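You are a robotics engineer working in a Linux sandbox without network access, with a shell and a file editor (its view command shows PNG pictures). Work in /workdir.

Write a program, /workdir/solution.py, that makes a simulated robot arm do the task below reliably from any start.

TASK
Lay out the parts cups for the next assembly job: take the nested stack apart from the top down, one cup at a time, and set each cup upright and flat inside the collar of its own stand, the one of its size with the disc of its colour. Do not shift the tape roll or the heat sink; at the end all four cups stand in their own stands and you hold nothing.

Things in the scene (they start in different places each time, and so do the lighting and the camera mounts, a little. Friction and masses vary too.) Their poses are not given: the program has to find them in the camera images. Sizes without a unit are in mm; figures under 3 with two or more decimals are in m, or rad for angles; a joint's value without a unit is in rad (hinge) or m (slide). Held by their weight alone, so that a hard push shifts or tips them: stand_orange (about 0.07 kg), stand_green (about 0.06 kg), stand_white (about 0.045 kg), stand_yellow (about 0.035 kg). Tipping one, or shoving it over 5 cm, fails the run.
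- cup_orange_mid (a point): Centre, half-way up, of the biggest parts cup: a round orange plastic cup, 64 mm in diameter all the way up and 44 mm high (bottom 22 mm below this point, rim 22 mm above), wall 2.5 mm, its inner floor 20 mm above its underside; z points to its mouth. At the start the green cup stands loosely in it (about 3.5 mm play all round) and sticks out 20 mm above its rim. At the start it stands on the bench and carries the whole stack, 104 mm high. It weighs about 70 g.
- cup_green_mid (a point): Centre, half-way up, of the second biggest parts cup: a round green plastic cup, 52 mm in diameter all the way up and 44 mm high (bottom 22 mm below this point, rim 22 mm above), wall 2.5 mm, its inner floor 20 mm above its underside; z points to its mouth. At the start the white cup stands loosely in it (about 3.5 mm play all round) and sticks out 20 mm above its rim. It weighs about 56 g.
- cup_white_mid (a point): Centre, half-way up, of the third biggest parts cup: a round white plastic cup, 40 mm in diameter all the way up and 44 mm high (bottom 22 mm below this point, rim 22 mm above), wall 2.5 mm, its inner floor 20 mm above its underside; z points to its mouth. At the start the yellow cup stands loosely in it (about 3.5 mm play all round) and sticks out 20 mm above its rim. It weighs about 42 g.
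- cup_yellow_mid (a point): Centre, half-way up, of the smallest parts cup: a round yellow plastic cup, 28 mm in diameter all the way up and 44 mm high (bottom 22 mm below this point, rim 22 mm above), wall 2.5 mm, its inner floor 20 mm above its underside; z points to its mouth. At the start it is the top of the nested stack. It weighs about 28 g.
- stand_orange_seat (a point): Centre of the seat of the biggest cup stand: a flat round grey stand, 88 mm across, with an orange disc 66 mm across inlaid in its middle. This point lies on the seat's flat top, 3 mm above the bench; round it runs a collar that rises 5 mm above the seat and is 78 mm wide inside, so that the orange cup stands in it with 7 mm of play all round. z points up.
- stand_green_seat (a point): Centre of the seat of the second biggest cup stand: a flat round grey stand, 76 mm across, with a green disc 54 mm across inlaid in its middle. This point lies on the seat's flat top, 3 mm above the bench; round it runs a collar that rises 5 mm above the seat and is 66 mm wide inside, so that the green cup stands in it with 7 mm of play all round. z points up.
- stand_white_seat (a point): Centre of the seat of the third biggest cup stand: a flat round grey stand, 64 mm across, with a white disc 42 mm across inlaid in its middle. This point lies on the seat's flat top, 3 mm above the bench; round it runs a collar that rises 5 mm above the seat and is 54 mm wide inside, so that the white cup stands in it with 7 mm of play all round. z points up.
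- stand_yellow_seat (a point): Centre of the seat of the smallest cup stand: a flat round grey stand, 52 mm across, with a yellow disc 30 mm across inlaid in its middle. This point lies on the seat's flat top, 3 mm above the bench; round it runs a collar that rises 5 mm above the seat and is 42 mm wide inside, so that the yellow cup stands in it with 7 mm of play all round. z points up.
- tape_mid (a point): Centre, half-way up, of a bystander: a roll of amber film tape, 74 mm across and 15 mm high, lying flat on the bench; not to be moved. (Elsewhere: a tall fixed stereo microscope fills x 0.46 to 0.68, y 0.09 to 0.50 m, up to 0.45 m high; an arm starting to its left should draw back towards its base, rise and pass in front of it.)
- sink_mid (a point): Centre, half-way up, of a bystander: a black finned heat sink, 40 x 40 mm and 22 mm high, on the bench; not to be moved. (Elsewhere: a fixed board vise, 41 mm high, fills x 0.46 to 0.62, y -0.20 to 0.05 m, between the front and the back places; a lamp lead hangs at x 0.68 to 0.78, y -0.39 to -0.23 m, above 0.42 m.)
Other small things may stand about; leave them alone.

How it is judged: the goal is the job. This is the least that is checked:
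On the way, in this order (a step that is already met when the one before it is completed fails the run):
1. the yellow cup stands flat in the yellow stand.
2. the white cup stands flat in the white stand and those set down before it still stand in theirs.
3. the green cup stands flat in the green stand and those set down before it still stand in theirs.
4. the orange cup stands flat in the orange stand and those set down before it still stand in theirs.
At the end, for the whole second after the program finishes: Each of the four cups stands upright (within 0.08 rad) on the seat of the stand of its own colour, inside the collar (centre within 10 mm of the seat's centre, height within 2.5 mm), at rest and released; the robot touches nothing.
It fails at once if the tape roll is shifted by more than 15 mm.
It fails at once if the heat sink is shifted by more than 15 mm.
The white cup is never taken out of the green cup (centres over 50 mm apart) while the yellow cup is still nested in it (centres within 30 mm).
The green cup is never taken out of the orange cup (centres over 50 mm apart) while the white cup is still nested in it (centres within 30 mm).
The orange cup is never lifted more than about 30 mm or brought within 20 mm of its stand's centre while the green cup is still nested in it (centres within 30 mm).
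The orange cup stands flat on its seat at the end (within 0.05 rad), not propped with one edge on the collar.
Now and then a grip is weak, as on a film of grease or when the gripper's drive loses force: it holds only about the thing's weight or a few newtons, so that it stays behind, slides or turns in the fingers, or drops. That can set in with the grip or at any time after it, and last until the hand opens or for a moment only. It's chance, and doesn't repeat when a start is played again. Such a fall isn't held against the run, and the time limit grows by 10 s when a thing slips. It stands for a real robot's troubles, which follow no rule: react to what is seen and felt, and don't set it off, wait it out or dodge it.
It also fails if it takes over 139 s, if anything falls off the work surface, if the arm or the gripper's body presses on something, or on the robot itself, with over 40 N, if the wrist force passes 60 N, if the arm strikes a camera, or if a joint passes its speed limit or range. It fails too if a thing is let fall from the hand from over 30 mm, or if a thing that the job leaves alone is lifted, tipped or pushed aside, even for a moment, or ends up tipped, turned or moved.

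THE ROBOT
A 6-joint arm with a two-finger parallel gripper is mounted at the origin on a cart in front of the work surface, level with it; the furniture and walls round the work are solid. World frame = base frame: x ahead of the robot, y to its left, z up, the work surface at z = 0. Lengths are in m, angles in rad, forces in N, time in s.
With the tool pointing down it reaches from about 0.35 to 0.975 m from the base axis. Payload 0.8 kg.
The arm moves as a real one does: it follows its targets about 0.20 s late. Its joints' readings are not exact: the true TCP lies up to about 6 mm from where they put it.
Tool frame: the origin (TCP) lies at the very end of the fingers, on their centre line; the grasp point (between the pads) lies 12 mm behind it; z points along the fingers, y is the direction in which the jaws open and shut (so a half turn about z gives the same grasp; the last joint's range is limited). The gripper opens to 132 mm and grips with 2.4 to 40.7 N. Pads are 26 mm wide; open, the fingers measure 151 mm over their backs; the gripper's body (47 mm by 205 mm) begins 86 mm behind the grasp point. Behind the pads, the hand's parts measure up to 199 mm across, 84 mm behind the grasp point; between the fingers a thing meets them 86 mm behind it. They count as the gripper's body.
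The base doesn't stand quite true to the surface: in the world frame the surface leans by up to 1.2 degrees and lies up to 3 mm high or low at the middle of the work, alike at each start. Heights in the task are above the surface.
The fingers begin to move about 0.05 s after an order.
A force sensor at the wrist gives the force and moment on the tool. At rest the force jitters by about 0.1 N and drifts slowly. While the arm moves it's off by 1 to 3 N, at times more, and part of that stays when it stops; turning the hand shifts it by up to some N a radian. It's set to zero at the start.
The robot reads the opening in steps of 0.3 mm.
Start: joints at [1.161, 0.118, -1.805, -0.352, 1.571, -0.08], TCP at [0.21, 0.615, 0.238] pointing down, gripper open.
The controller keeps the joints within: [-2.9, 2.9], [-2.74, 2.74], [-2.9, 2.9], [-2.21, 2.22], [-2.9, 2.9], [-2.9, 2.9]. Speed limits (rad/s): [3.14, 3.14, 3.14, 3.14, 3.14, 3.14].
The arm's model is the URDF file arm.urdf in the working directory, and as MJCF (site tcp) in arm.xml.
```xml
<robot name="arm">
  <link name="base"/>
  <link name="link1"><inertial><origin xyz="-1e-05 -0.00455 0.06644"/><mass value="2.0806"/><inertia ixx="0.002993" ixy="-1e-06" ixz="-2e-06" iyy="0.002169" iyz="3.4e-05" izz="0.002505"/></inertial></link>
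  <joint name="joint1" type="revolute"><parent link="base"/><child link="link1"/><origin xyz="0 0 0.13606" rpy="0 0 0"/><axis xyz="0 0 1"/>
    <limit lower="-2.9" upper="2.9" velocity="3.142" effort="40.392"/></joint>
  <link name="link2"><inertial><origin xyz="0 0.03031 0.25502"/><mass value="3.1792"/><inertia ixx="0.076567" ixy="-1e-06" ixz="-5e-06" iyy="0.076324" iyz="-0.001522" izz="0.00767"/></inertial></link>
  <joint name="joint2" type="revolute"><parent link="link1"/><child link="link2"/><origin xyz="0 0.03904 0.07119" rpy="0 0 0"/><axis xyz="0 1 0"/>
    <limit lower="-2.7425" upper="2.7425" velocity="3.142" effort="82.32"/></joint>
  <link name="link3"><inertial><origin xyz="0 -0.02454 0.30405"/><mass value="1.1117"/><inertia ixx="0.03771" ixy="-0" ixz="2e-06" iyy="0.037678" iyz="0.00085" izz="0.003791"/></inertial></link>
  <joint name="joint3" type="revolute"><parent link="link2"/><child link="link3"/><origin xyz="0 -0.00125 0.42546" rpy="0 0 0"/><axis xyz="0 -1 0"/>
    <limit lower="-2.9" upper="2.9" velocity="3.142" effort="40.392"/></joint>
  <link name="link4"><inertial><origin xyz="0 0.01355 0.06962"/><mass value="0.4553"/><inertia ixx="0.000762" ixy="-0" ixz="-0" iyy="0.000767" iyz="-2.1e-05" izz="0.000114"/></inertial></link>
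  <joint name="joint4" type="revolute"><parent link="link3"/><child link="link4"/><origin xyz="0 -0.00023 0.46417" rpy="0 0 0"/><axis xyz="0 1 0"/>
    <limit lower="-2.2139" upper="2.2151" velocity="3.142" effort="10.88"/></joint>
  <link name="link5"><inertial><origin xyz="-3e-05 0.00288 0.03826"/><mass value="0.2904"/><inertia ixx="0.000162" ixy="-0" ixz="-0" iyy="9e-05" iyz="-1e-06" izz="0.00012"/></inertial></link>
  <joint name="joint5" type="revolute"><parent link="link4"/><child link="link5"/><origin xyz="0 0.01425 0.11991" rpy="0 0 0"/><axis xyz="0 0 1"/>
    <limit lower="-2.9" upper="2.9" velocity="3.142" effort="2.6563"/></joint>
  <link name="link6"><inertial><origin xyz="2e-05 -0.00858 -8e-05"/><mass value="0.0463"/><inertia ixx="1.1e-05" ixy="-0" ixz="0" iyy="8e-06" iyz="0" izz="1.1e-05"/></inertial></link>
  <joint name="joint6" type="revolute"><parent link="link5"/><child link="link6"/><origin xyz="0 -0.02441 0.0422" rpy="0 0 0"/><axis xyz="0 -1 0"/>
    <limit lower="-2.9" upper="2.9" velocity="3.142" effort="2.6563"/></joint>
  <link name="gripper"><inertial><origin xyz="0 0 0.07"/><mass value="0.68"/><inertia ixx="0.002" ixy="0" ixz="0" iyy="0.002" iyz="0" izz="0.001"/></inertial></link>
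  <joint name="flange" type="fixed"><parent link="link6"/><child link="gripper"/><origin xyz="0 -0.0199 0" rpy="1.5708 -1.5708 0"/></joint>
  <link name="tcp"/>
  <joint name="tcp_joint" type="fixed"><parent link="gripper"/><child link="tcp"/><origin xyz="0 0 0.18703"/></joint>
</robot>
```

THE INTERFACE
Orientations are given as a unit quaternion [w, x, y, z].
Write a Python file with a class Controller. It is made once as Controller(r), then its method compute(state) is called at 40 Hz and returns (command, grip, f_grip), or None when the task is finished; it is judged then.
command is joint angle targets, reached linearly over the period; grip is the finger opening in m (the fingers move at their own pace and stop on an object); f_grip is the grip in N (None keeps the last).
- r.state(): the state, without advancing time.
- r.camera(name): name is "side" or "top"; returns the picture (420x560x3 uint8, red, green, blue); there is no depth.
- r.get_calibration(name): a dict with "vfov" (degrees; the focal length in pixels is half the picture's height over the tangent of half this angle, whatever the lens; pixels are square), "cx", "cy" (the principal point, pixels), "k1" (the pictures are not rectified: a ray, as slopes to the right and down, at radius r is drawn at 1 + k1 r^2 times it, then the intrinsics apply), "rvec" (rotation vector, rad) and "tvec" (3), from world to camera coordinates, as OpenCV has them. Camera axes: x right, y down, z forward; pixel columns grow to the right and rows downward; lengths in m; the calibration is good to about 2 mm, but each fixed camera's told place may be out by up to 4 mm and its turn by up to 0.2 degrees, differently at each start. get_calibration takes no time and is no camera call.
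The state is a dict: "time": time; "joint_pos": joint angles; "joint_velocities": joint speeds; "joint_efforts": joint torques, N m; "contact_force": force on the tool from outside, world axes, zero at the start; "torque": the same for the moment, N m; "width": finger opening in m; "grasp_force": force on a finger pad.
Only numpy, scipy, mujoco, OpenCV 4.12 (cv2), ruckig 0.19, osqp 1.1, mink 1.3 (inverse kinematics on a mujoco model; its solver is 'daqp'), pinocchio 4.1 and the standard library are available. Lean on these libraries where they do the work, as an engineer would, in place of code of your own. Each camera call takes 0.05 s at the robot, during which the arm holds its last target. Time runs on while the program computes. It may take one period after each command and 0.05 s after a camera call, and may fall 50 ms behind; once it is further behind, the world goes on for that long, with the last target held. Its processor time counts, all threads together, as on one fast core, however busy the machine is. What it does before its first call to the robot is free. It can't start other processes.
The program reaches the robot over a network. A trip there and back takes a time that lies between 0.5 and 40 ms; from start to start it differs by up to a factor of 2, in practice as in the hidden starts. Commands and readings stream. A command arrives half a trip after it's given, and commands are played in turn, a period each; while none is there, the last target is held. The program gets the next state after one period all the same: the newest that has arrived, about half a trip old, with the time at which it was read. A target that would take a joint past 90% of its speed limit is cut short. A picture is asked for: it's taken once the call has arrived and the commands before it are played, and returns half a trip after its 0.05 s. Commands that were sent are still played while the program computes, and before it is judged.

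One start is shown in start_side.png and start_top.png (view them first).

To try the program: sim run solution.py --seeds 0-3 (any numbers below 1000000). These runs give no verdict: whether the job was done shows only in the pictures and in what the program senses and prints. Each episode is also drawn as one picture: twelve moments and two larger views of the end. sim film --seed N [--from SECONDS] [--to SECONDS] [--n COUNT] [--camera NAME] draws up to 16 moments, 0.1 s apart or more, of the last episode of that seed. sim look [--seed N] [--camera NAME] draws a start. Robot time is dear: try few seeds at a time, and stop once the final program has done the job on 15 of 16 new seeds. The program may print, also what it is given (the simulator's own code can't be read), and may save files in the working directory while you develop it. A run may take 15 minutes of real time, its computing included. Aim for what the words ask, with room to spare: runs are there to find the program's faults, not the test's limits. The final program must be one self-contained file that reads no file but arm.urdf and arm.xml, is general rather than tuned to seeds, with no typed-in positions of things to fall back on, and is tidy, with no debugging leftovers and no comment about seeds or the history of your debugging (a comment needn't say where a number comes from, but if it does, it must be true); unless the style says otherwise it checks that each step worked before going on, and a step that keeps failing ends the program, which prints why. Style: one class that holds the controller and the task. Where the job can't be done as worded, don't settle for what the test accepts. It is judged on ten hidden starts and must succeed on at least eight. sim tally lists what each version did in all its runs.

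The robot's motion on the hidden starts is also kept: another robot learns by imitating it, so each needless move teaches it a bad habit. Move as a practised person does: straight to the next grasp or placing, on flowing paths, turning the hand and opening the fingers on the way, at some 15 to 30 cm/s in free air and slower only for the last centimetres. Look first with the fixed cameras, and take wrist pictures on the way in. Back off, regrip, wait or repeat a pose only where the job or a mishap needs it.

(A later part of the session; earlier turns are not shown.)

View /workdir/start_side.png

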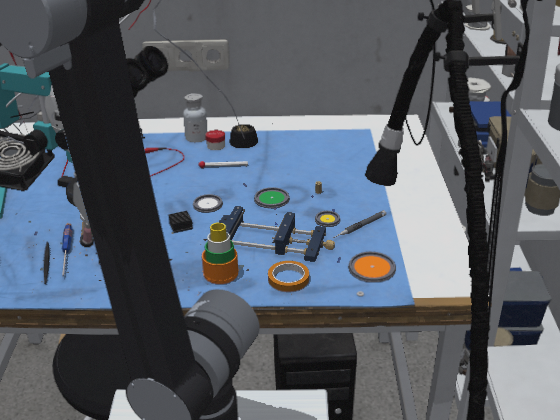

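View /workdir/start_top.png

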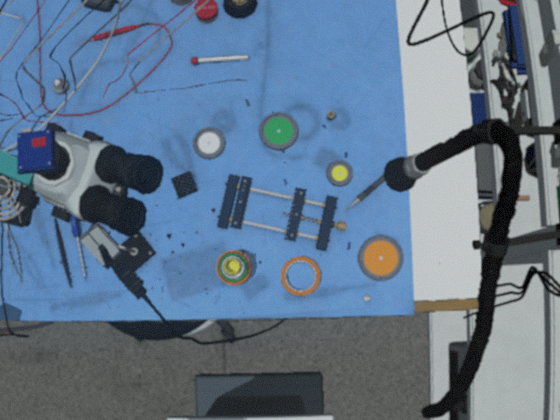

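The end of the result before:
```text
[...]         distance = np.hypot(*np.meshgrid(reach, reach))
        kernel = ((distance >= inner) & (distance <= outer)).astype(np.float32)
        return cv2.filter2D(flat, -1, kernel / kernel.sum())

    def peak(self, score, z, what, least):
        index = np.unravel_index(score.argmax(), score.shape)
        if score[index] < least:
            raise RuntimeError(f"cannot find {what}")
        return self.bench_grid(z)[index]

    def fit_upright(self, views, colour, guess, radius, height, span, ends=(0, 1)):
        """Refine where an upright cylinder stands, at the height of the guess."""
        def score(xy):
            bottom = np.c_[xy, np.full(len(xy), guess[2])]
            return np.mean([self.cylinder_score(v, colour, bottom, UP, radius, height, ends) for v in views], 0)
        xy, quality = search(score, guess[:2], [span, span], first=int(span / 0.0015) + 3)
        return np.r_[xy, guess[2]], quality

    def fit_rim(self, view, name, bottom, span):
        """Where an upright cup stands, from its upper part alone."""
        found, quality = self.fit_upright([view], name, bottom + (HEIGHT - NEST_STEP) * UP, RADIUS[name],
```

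```bash
cd /workdir && wc -l solution.py && awk 'length>119{print FILENAME": "FNR": "length}' solution.py && sed -n 1,420p solution.py
```

```bash
cd /workdir && sed -n 420,800p solution.py
```

```bash
cd /workdir && sed -n 800,1200p solution.py; cat tail.py inject.py
```

```text
1175 solution.py
solution.py: 538: 120
solution.py: 593: 122
solution.py: 901: 122
solution.py: 1030: 120
solution.py: 1088: 121
solution.py: 1148: 120
"""Take a nested stack of four cups apart and stand each cup in the stand of its colour.

All geometry is in the bench frame: the base frame, turned so that the bench top is z = 0.
A hand pose is [x, y, z, yaw, lean]: the TCP, the heading of the jaw axis, and a turn about
that axis (0 = fingers straight down).  A cup pose is (centre of its underside, unit axis).
"""
import itertools
from types import SimpleNamespace

import cv2
import mink
import mujoco
import numpy as np
import ruckig
from scipy.interpolate import BSpline
from scipy.ndimage import gaussian_filter1d
from scipy.optimize import least_squares
from scipy.spatial.transform import Rotation

DT = 0.025
UP = np.array([0.0, 0.0, 1.0])

# The job.  The cups are listed from the top of the stack down.
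RADIUS = {"yellow": 0.014, "white": 0.020, "green": 0.026, "orange": 0.032}
HEIGHT = 0.044
NEST_STEP = 0.020
SEAT_Z, COLLAR_Z, STAND_RIM = 0.003, 0.008, 0.012      # a stand's radius is its cup's plus STAND_RIM
WORK_AREA = np.array([[0.34, -0.36], [0.84, 0.18]])

# The robot and its cell.
HOME = np.array([1.161, 0.118, -1.805, -0.352, 1.571, -0.08])
REACHING = (0.3, -1.9, -0.63, 1.571)        # joints 2 to 5 over the bench, to start the IK from
BENCH_PLANE = (-0.0212, 0.005, 0.0089)      # z = a x + b y + c in the base frame, by touch
PLATE = (0.021, 0.0993, 0.182)              # hand's white top: half sizes, height over the TCP
PAD_DEPTH = 0.012
AROUND_MICROSCOPE = [[0.27, 0.33, 0.245], [0.345, 0.04, 0.19]]
OPEN_AIR = [(0.62, -0.07), (0.50, -0.07), (0.72, -0.10)]    # above these the hand has room to turn

# Fixed furniture to keep away from: (wanted distance, MJCF geom attributes).
FURNITURE = [
    (0.002, 'type="plane" size="2 2 1"'),
    # microscope: body, eyepieces, and the holder at its foot
    (0.025, 'type="box" pos=".57 .345 .225" size=".11 .155 .225"'),
    (0.022, 'type="capsule" fromto=".560 .122 .365 .578 .175 .33" size=".026"'),
    (0.022, 'type="capsule" fromto=".502 .147 .365 .520 .200 .33" size=".026"'),
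    (0.015, 'type="box" pos=".44 .235 .06" size=".06 .07 .06"'),
    # vise: four jaws, two rods and the screw
    (0.007, 'type="box" pos=".561 .026 .011" size=".052 .010 .011" euler="0 0 -.22"'),
    (0.007, 'type="box" pos=".558 .002 .021" size=".050 .010 .021" euler="0 0 -.22"'),
    (0.007, 'type="box" pos=".533 -.099 .021" size=".050 .010 .021" euler="0 0 -.22"'),
    (0.007, 'type="box" pos=".516 -.156 .012" size=".052 .010 .012" euler="0 0 -.22"'),
    (0.004, 'type="capsule" fromto=".587 -.010 .010 .551 -.155 .010" size=".004"'),
    (0.004, 'type="capsule" fromto=".524 .005 .010 .488 -.140 .010" size=".004"'),
    (0.004, 'type="capsule" fromto=".535 -.080 .012 .510 -.183 .012" size=".008"'),
    # scriber lying beside the vise
    (0.003, 'type="capsule" fromto=".552 -.212 .004 .600 -.280 .004" size=".004"'),
    # fume nozzle and its hose, lamp lead, shelves
    (0.020, 'type="capsule" fromto=".586 -.284 .125 .587 -.288 .14" size=".031"'),
    (0.020, 'type="capsule" fromto=".587 -.288 .14 .594 -.325 .31" size=".019"'),
    (0.020, 'type="capsule" fromto=".594 -.325 .31 .600 -.370 .43" size=".022"'),
    (0.020, 'type="capsule" fromto=".590 -.385 .45 .440 -.367 .40" size=".028"'),
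    (0.020, 'type="capsule" fromto=".440 -.367 .40 .190 -.375 .13" size=".020"'),
    (0.020, 'type="box" pos=".73 -.31 .62" size=".05 .08 .2"'),
    (0.020, 'type="box" pos=".70 -.62 .40" size=".40 .2 .4"'),
]

# Outline of the arm and hand, keyed by the line of arm.xml that it follows.
ARM_GEOMS = {
    'range="-2.7425 2.7425" armature="0.396"/>':
        '<geom class="arm" type="capsule" fromto="0 .035 .05 0 .035 .425" size=".05"/>'
        '<geom class="arm" type="cylinder" fromto="0 -.05 .425 0 .13 .425" size=".06"/>',
    'range="-2.9 2.9" armature="0.128"/>':
        '<geom class="arm" type="capsule" fromto="0 -.022 0 0 -.022 .44" size=".028"/>'
        '<geom class="arm" type="cylinder" fromto="0 .024 .464 0 -.075 .464" size=".032"/>',
    'range="-2.2139 2.2151" armature="0.0216"/>':
        '<geom class="arm" type="capsule" fromto="0 .014 .04 0 .014 .14" size=".023"/>',
    '<site name="tcp" pos="0 0 0.18703"/>':
        '<geom class="arm" type="cylinder" fromto="0 0 -.09 0 0 0" size=".026"/>'
        '<geom class="arm" type="box" pos="0 0 .046" size=".0235 .1025 .043"/>'
        + "".join(f'<geom class="arm" name="tip{s}" type="box" pos="0 {s} .177" size=".013 .005 .01"/>'
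                  f'<geom class="arm" name="shank{s}" type="box" pos="0 {s} .157" size=".013 .0075 .01"/>'
                  f'<geom class="arm" name="root{s}" type="box" pos="0 {s} .118" size=".013 .012 .029"/>'
                  for s in (-1, 1))
        + '<geom class="arm" name="held" type="cylinder" pos="0 0 1" euler=".1 .2 .3" size=".032 .022"/>',
}

# Motion and grip.
CRUISE, CARRY, NEAR, CREEP = 0.28, 0.24, 0.05, 0.008     # m/s
HOVER, LOOK = 0.042, 0.028          # a cup comes straight down from HOVER and is looked at near LOOK
FRICTION_LEAD = (0.004, 0.008)      # outwards and up: takes up the joints' friction as a lift starts
TIGHTEST = -0.008                   # how far a plan may fall short of the wanted distances
GRIP_FORCE, TOUCH_FORCE, BUMP_FORCE = 14.0, 1.6, 12.0
SLACK_FORCE = 1.5                   # a pad force below this cannot be trusted to carry a cup
SLACK_GRIP = "the grip went slack before lift-off"
MAX_TRIES = 7

# Vision.
HUES = {"yellow": (42, 75), "green": (105, 170), "orange": (0, 39)}     # degrees
PICTURE_AGE = 0.065                 # s, when a camera call returns
CUP_SEEN = 0.38                     # least outline score that counts as a cup
# Top and side camera: the least cosine at which a cup's end shows, and the most a closed end's shade varies.
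PLAIN_END = ((0.55, 0.11), (0.35, 0.06))
MAX_CLUTTER = 10


def ramp(x, lo, hi):
    return np.clip((x - lo) / (hi - lo), 0.0, 1.0)


def smoothstep(u):
    return u * u * (3 - 2 * u)


def unit(v):
    return v / (np.linalg.norm(v, axis=-1, keepdims=True) + 1e-12)


def hand_rotation(pose):
    """Tool axes of a hand pose."""
    down = np.array([[0.0, 1, 0], [1, 0, 0], [0, 0, -1]])
    return Rotation.from_euler("ZX", pose[3:]).as_matrix() @ down


def raised(pose, dz):
    return pose + np.array([0, 0, dz, 0, 0])


def search(score, start, span, first=7, rounds=4):
    """Maximise a vectorised score on ever finer grids; returns the best point and its score."""
    best, span, n = np.array(start, float), np.array(span, float), first
    for _ in range(rounds):
        grid = best + span * np.array(list(itertools.product(np.linspace(-1, 1, n), repeat=len(span))))
        values = score(grid)
        best = grid[values.argmax()]
        span, n = span * 1.6 / (n - 1), min(n, 5)
    return best, values.max()


class Controller:
    def __init__(self, r):
        self.r = r
        self.tilt = Rotation.align_vectors([UP], [unit(np.array([-BENCH_PLANE[0], -BENCH_PLANE[1], 1]))])[0]
        self.origin = np.array([0, 0, -BENCH_PLANE[2]])
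        self.build_model()
        self.cameras = {name: self.read_calibration(name) for name in ("top", "side")}
        self.state = r.state()
        self.zero = self.state["joint_pos"] - HOME      # the readings' error, known at the start pose
        self.q = HOME.copy()
        position, rotation = self.forward(self.q)
        self.pose = np.r_[position, np.arctan2(rotation[1, 1], rotation[0, 1]), 0.0]
        self.grip = self.state["width"]
        self.cups, self.seats, self.clutter = {}, {}, []
        self.held = None
        self.done = []
        self.blocked = []           # grasp poses that the hand could not get to
        self.fallen = set()         # cups that have had to be searched for
        self.touched_down = False   # the last cup was let go no higher than its seat
        self.stack_start = None
        self.first_views = []       # the two pictures of the untouched scene
        self.alignments = 0         # how often the cameras have been tied to the hand
        self.script = self.run()

    def compute(self, state):
        self.state = state
        try:
            next(self.script)
        except StopIteration:
            return None
        except RuntimeError as error:
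            print(f"Giving up at {state['time']:.1f} s: {error}")
            return None
        return self.q + self.zero, self.grip, GRIP_FORCE

    def say(self, text):
        print(f"{self.state['time']:5.1f} s  {text}")

    # ------------------------------------------------------------------ the task

    def run(self):
        self.find_everything()
        tries = dict.fromkeys(RADIUS, 0)
        while len(self.done) < len(RADIUS):
            name = self.next_cup()
            tries[name] += 1
            if tries[name] > MAX_TRIES:
                raise RuntimeError(f"the {name} cup is not in its stand after {MAX_TRIES} tries")
            trouble = yield from self.transfer(name)
            if trouble:
                self.say(f"{name} cup: {trouble}")
                yield from self.recover(self.next_cup())
            else:
                self.say(f"the {name} cup is set down")
        self.say("all four cups are in their stands")

    def next_cup(self):
        return next(name for name in RADIUS if name not in self.done)

    def transfer(self, name):
        """Move one cup to its stand.  Returns None, or why it needs another look."""
        tipped = self.cups[name][1][2] < np.cos(0.8)
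        self.touched_down = False
        plan = self.plan_transfer(name)
        trouble = (yield from self.reach(name, plan)) or (yield from self.take_and_carry(name, plan))
        if trouble == SLACK_GRIP:
            self.say(f"{name} cup: {trouble}, gripping again")
            trouble = (yield from self.settle(0.002)) or (yield from self.take_and_carry(name, plan))
        trouble = trouble or (yield from self.set_down(name, plan))
        if trouble:
            return trouble
        if plan.spot is not None:
            return "laid it where there is room to stand it up"
        if tipped:
            return "stood it up again, checking which way up it is"
        self.done.append(name)
        if len(self.done) < len(RADIUS):
            return None
        yield from self.rise(0.07)
        yield from self.settle(0.008)
        return self.check_done(self.snap("side"))

    def reach(self, name, plan):
        """Bring the open fingers round a cup."""
        grasp, opening = plan.grasp, plan.width + plan.gap
        above = raised(grasp, self.rise_to_clear(name, grasp))
        if self.alignments:
            path = np.vstack([self.plan_path(above, opening), grasp])
            arrive = 0.2 * NEAR if name in self.fallen else 0.6 * NEAR
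            trouble = yield from self.follow(path, CRUISE, arrive, opening)
        else:
            path = np.vstack([self.plan_path(raised(above, 0.02), opening), above])
            trouble = yield from self.follow(path, CRUISE, 2 * NEAR, opening + 0.01)
            if not trouble:
                grasp = grasp + np.r_[self.align_hand(), 0, 0]
                trouble = yield from self.follow(self.drop_line(grasp), 2 * NEAR)
        trouble = trouble or (yield from self.settle(0.002))
        if trouble:
            self.blocked.append(grasp)
        return trouble

    def take_and_carry(self, name, plan):
        return (yield from self.take(name, plan)) or (yield from self.carry(name, plan))

    def take(self, name, plan):
        """Close on the cup.  The arm is still meanwhile, which is the time for a picture."""
        while self.grip > plan.width:
            self.grip -= 0.1 * DT
            yield
        self.grip = 0.0
        yield
        if self.done:
            trouble = self.check_done(self.snap("side"))
            if trouble:
                return trouble
        elif self.alignments < 2:
            self.align_hand()
        widths = []
        while len(widths) < 3 or (len(widths) < 40 and np.ptp(widths[-3:]) > 0.0004):
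            yield
            widths.append(self.state["width"])
        if abs(widths[-1] - plan.width) > 0.003:
            return f"the fingers closed to {1000 * widths[-1]:.0f} mm, not on the cup"
        self.held = self.in_hand(name, plan.width, *self.hand())
        return None

    def carry(self, name, plan):
        """Lift the cup clear and bring it down over its place."""
        target = self.pose_to_put(self.held, plan.place[3], plan.spot)
        lead = np.r_[FRICTION_LEAD[0] * unit(self.pose[:2]), FRICTION_LEAD[1], 0, 0]
        path = self.plan_path(raised(target, HOVER), self.state["width"], self.lift_to_clear(name), lead)
        if name not in self.fallen:
            path = np.vstack([path, raised(target, LOOK)])
        return (yield from self.follow(path, CARRY, 1.5 * NEAR))

    def set_down(self, name, plan):
        """From just above its place: look at the cup, lower it until it touches, and let go."""
        unsure = name in self.fallen
        if not unsure and self.look_at_held()[1]:
            self.say(f"the {name} cup seems to have moved in the fingers")
            unsure = True
            yield from self.follow([self.pose, raised(self.pose, HOVER - LOOK)], 2 * NEAR)
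        if unsure and plan.spot is None:
            yield from self.settle(0.002)
            self.held = self.look_at_held()[0]
        target = self.pose_to_put(self.held, self.pose[3], plan.spot)
        early = yield from self.lower(target)
        if self.dropped():
            return "it slipped out of the fingers on the way down"
        self.cups[name] = self.held_pose(self.held, target[:3], hand_rotation(target))
        yield from self.release()
        self.touched_down = early is None or early < 0.004
        if early is None:
            return "it was not felt to touch down"
        if abs(early) > 0.004:
            return f"it touched down {1000 * early:+.0f} mm from the expected height"
        return None

    def lower(self, target):
        """Go down until the cup touches; returns how far above the target that was, or None.

        The joints' friction lets the hand wander sideways, which a trim on the command leans against.
        """
        forces, trim = [], np.zeros(2)
        line = self.timed(self.drop_line(raised(target, 0.001)), 2 * NEAR, 2 * NEAR, 1.5 * CREEP)
        creep = (raised(target, -d) for d in np.arange(-0.001, 0.005, CREEP * DT))
        for pose in itertools.chain(line, creep, [raised(target, -0.005)] * 12):
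            yield from self.command(pose - np.r_[trim, 0, 0, 0])
            error = self.hand()[0] - target[:3]
            height = error[2]
            trim += 0.3 * (np.clip(0.6 * error[:2], -0.003, 0.003) * (height < 0.022) - trim)
            force = self.state["contact_force"][2]
            if height > 0.010 or len(forces) < 4:
                forces.append(force)
            noise = 1.5 * ramp(height, 0.003, 0.012)        # the reading is rougher while still fast
            if self.dropped() or force - np.median(forces[-12:]) > TOUCH_FORCE + noise:
                yield from self.command(np.r_[self.pose[:2], target[2] + height, self.pose[3:]])
                return height
        return None

    def release(self):
        """Open just clear of the cup."""
        self.held = None
        self.grip = min(self.state["width"] + 0.018, 0.13)
        for _ in range(30):
            yield
            if self.state["width"] > self.grip - 0.008:
                break

    def check_done(self, view):
        """Strike off a cup that the side picture shows not to be seated, and say so."""
        self.arrange_model(self.state["width"])
        for name in self.done:
            seat = self.seats[name]
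            outline = seat + np.array([[0, s * RADIUS[name], z] for s in (-1, 1) for z in (0.02, 0.05)])
            if self.in_sight(view.camera, view.q, outline).all():
                found, quality = self.fit_rim(view, name, seat, 0.012)
                if quality < 0.45 or np.linalg.norm(found - seat) > 0.009:
                    self.done.remove(name)
                    self.touched_down = False
                    return f"the {name} cup does not look seated"
        return None

    def recover(self, name):
        """After a mishap: get the hand free and find out where the cup is now."""
        if self.held and not self.dropped():
            raise RuntimeError(f"the arm is blocked with the {name} cup in the hand")
        last_seen = self.held_pose(self.held, *self.hand())[0] if self.held else self.cups[name][0]
        if self.state["width"] > 0.01 and self.grip == 0:
            yield from self.release()
        self.held = None
        self.grip = max(self.grip, 2 * RADIUS[name] + 0.018)
        bottom, axis = self.cups[name]
        near_its_start = np.linalg.norm((last_seen - bottom)[:2]) < 0.012
        if near_its_start and axis[2] > 0.99 and np.linalg.norm(bottom - self.seats[name]) > 0.03:
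            yield from self.rise(max(bottom[2] + HEIGHT + 0.045 - self.pose[2], 0.002))
            yield from self.settle(0.005)
            found, quality = self.fit_rim(self.snap("side"), name, bottom, 0.007)
            if quality > 0.65:
                self.say(f"the {name} cup is still where it stood")
                self.cups[name] = (found, UP)
                return
        yield from self.survey(name, last_seen)

    def survey(self, name, last_seen):
        """Stand aside for both cameras and search for a cup, first near where it was last."""
        places = self.bench_grid(0.025, step=0.035).reshape(-1, 3)
        chance = np.exp(-np.sum((places - last_seen)[:, :2] ** 2, axis=1) / (2 * 0.07 ** 2)) + 0.003
        for _ in range(3):
            pose, seen = self.best_viewpoint(places, chance)
            yield from self.follow(self.plan_path(pose, self.grip), CRUISE, arrive=2 * NEAR)
            yield from self.settle(0.01)
            found = None
            for _ in range(8):      # until two looks agree that it has come to rest
                views = [self.snap("top"), self.snap("side")]
                before, found = found, self.locate(name, views, found)
                if found is None or (before and np.linalg.norm(self.middle(*found) - self.middle(*before)) < 0.003):
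                    break
                yield
            if found:
                self.update_scene(name, found, views)
                return
            chance[seen] *= 0.01
        raise RuntimeError(f"cannot find the {name} cup")

    def update_scene(self, name, found, views):
        """Take in a cup's new pose, and whatever its fall has moved."""
        self.cups[name] = bottom, axis = found
        self.fallen.add(name)
        for other, radius in RADIUS.items():
            if other not in self.done:
                seat, quality = self.fit_stand(views[0], other, self.seats[other], 0.02)
                if quality > 0.9:
                    self.seats[other] = seat
            if other != name and other not in self.done:
                standing, quality = self.fit_nested(views, other, self.cups[other][0], 0.012)
                if quality > 0.55:
                    self.cups[other] = (standing, UP)
        # A cup propped on the collar looks much like a seated one, so it must also have got low enough.
        if self.touched_down and np.linalg.norm(bottom - self.seats[name]) < 0.006 and axis[2] > 0.99:
            self.say(f"the {name} cup stands in its stand")
            self.done.append(name)
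        else:
            self.say(f"found the {name} cup at {np.round(bottom, 3)}, "
                     f"{np.degrees(np.arccos(axis[2])):.0f} degrees from upright")

    def dropped(self):
        return self.held is not None and self.state["width"] < self.held.width - 0.005

    # ------------------------------------------------------------------ planning

    def host(self, name):
        """The cup in which this one stands, if any."""
        bottom = self.cups[name][0]
        for other in list(RADIUS)[list(RADIUS).index(name) + 1:]:
            offset = bottom - self.cups[other][0]
            if np.hypot(*offset[:2]) < RADIUS[other] and 0.01 < offset[2] < HEIGHT:
                return other
        return None

    def rise_to_clear(self, name, pose):
        """How far the open hand must be above a pose to be free of the cup."""
```

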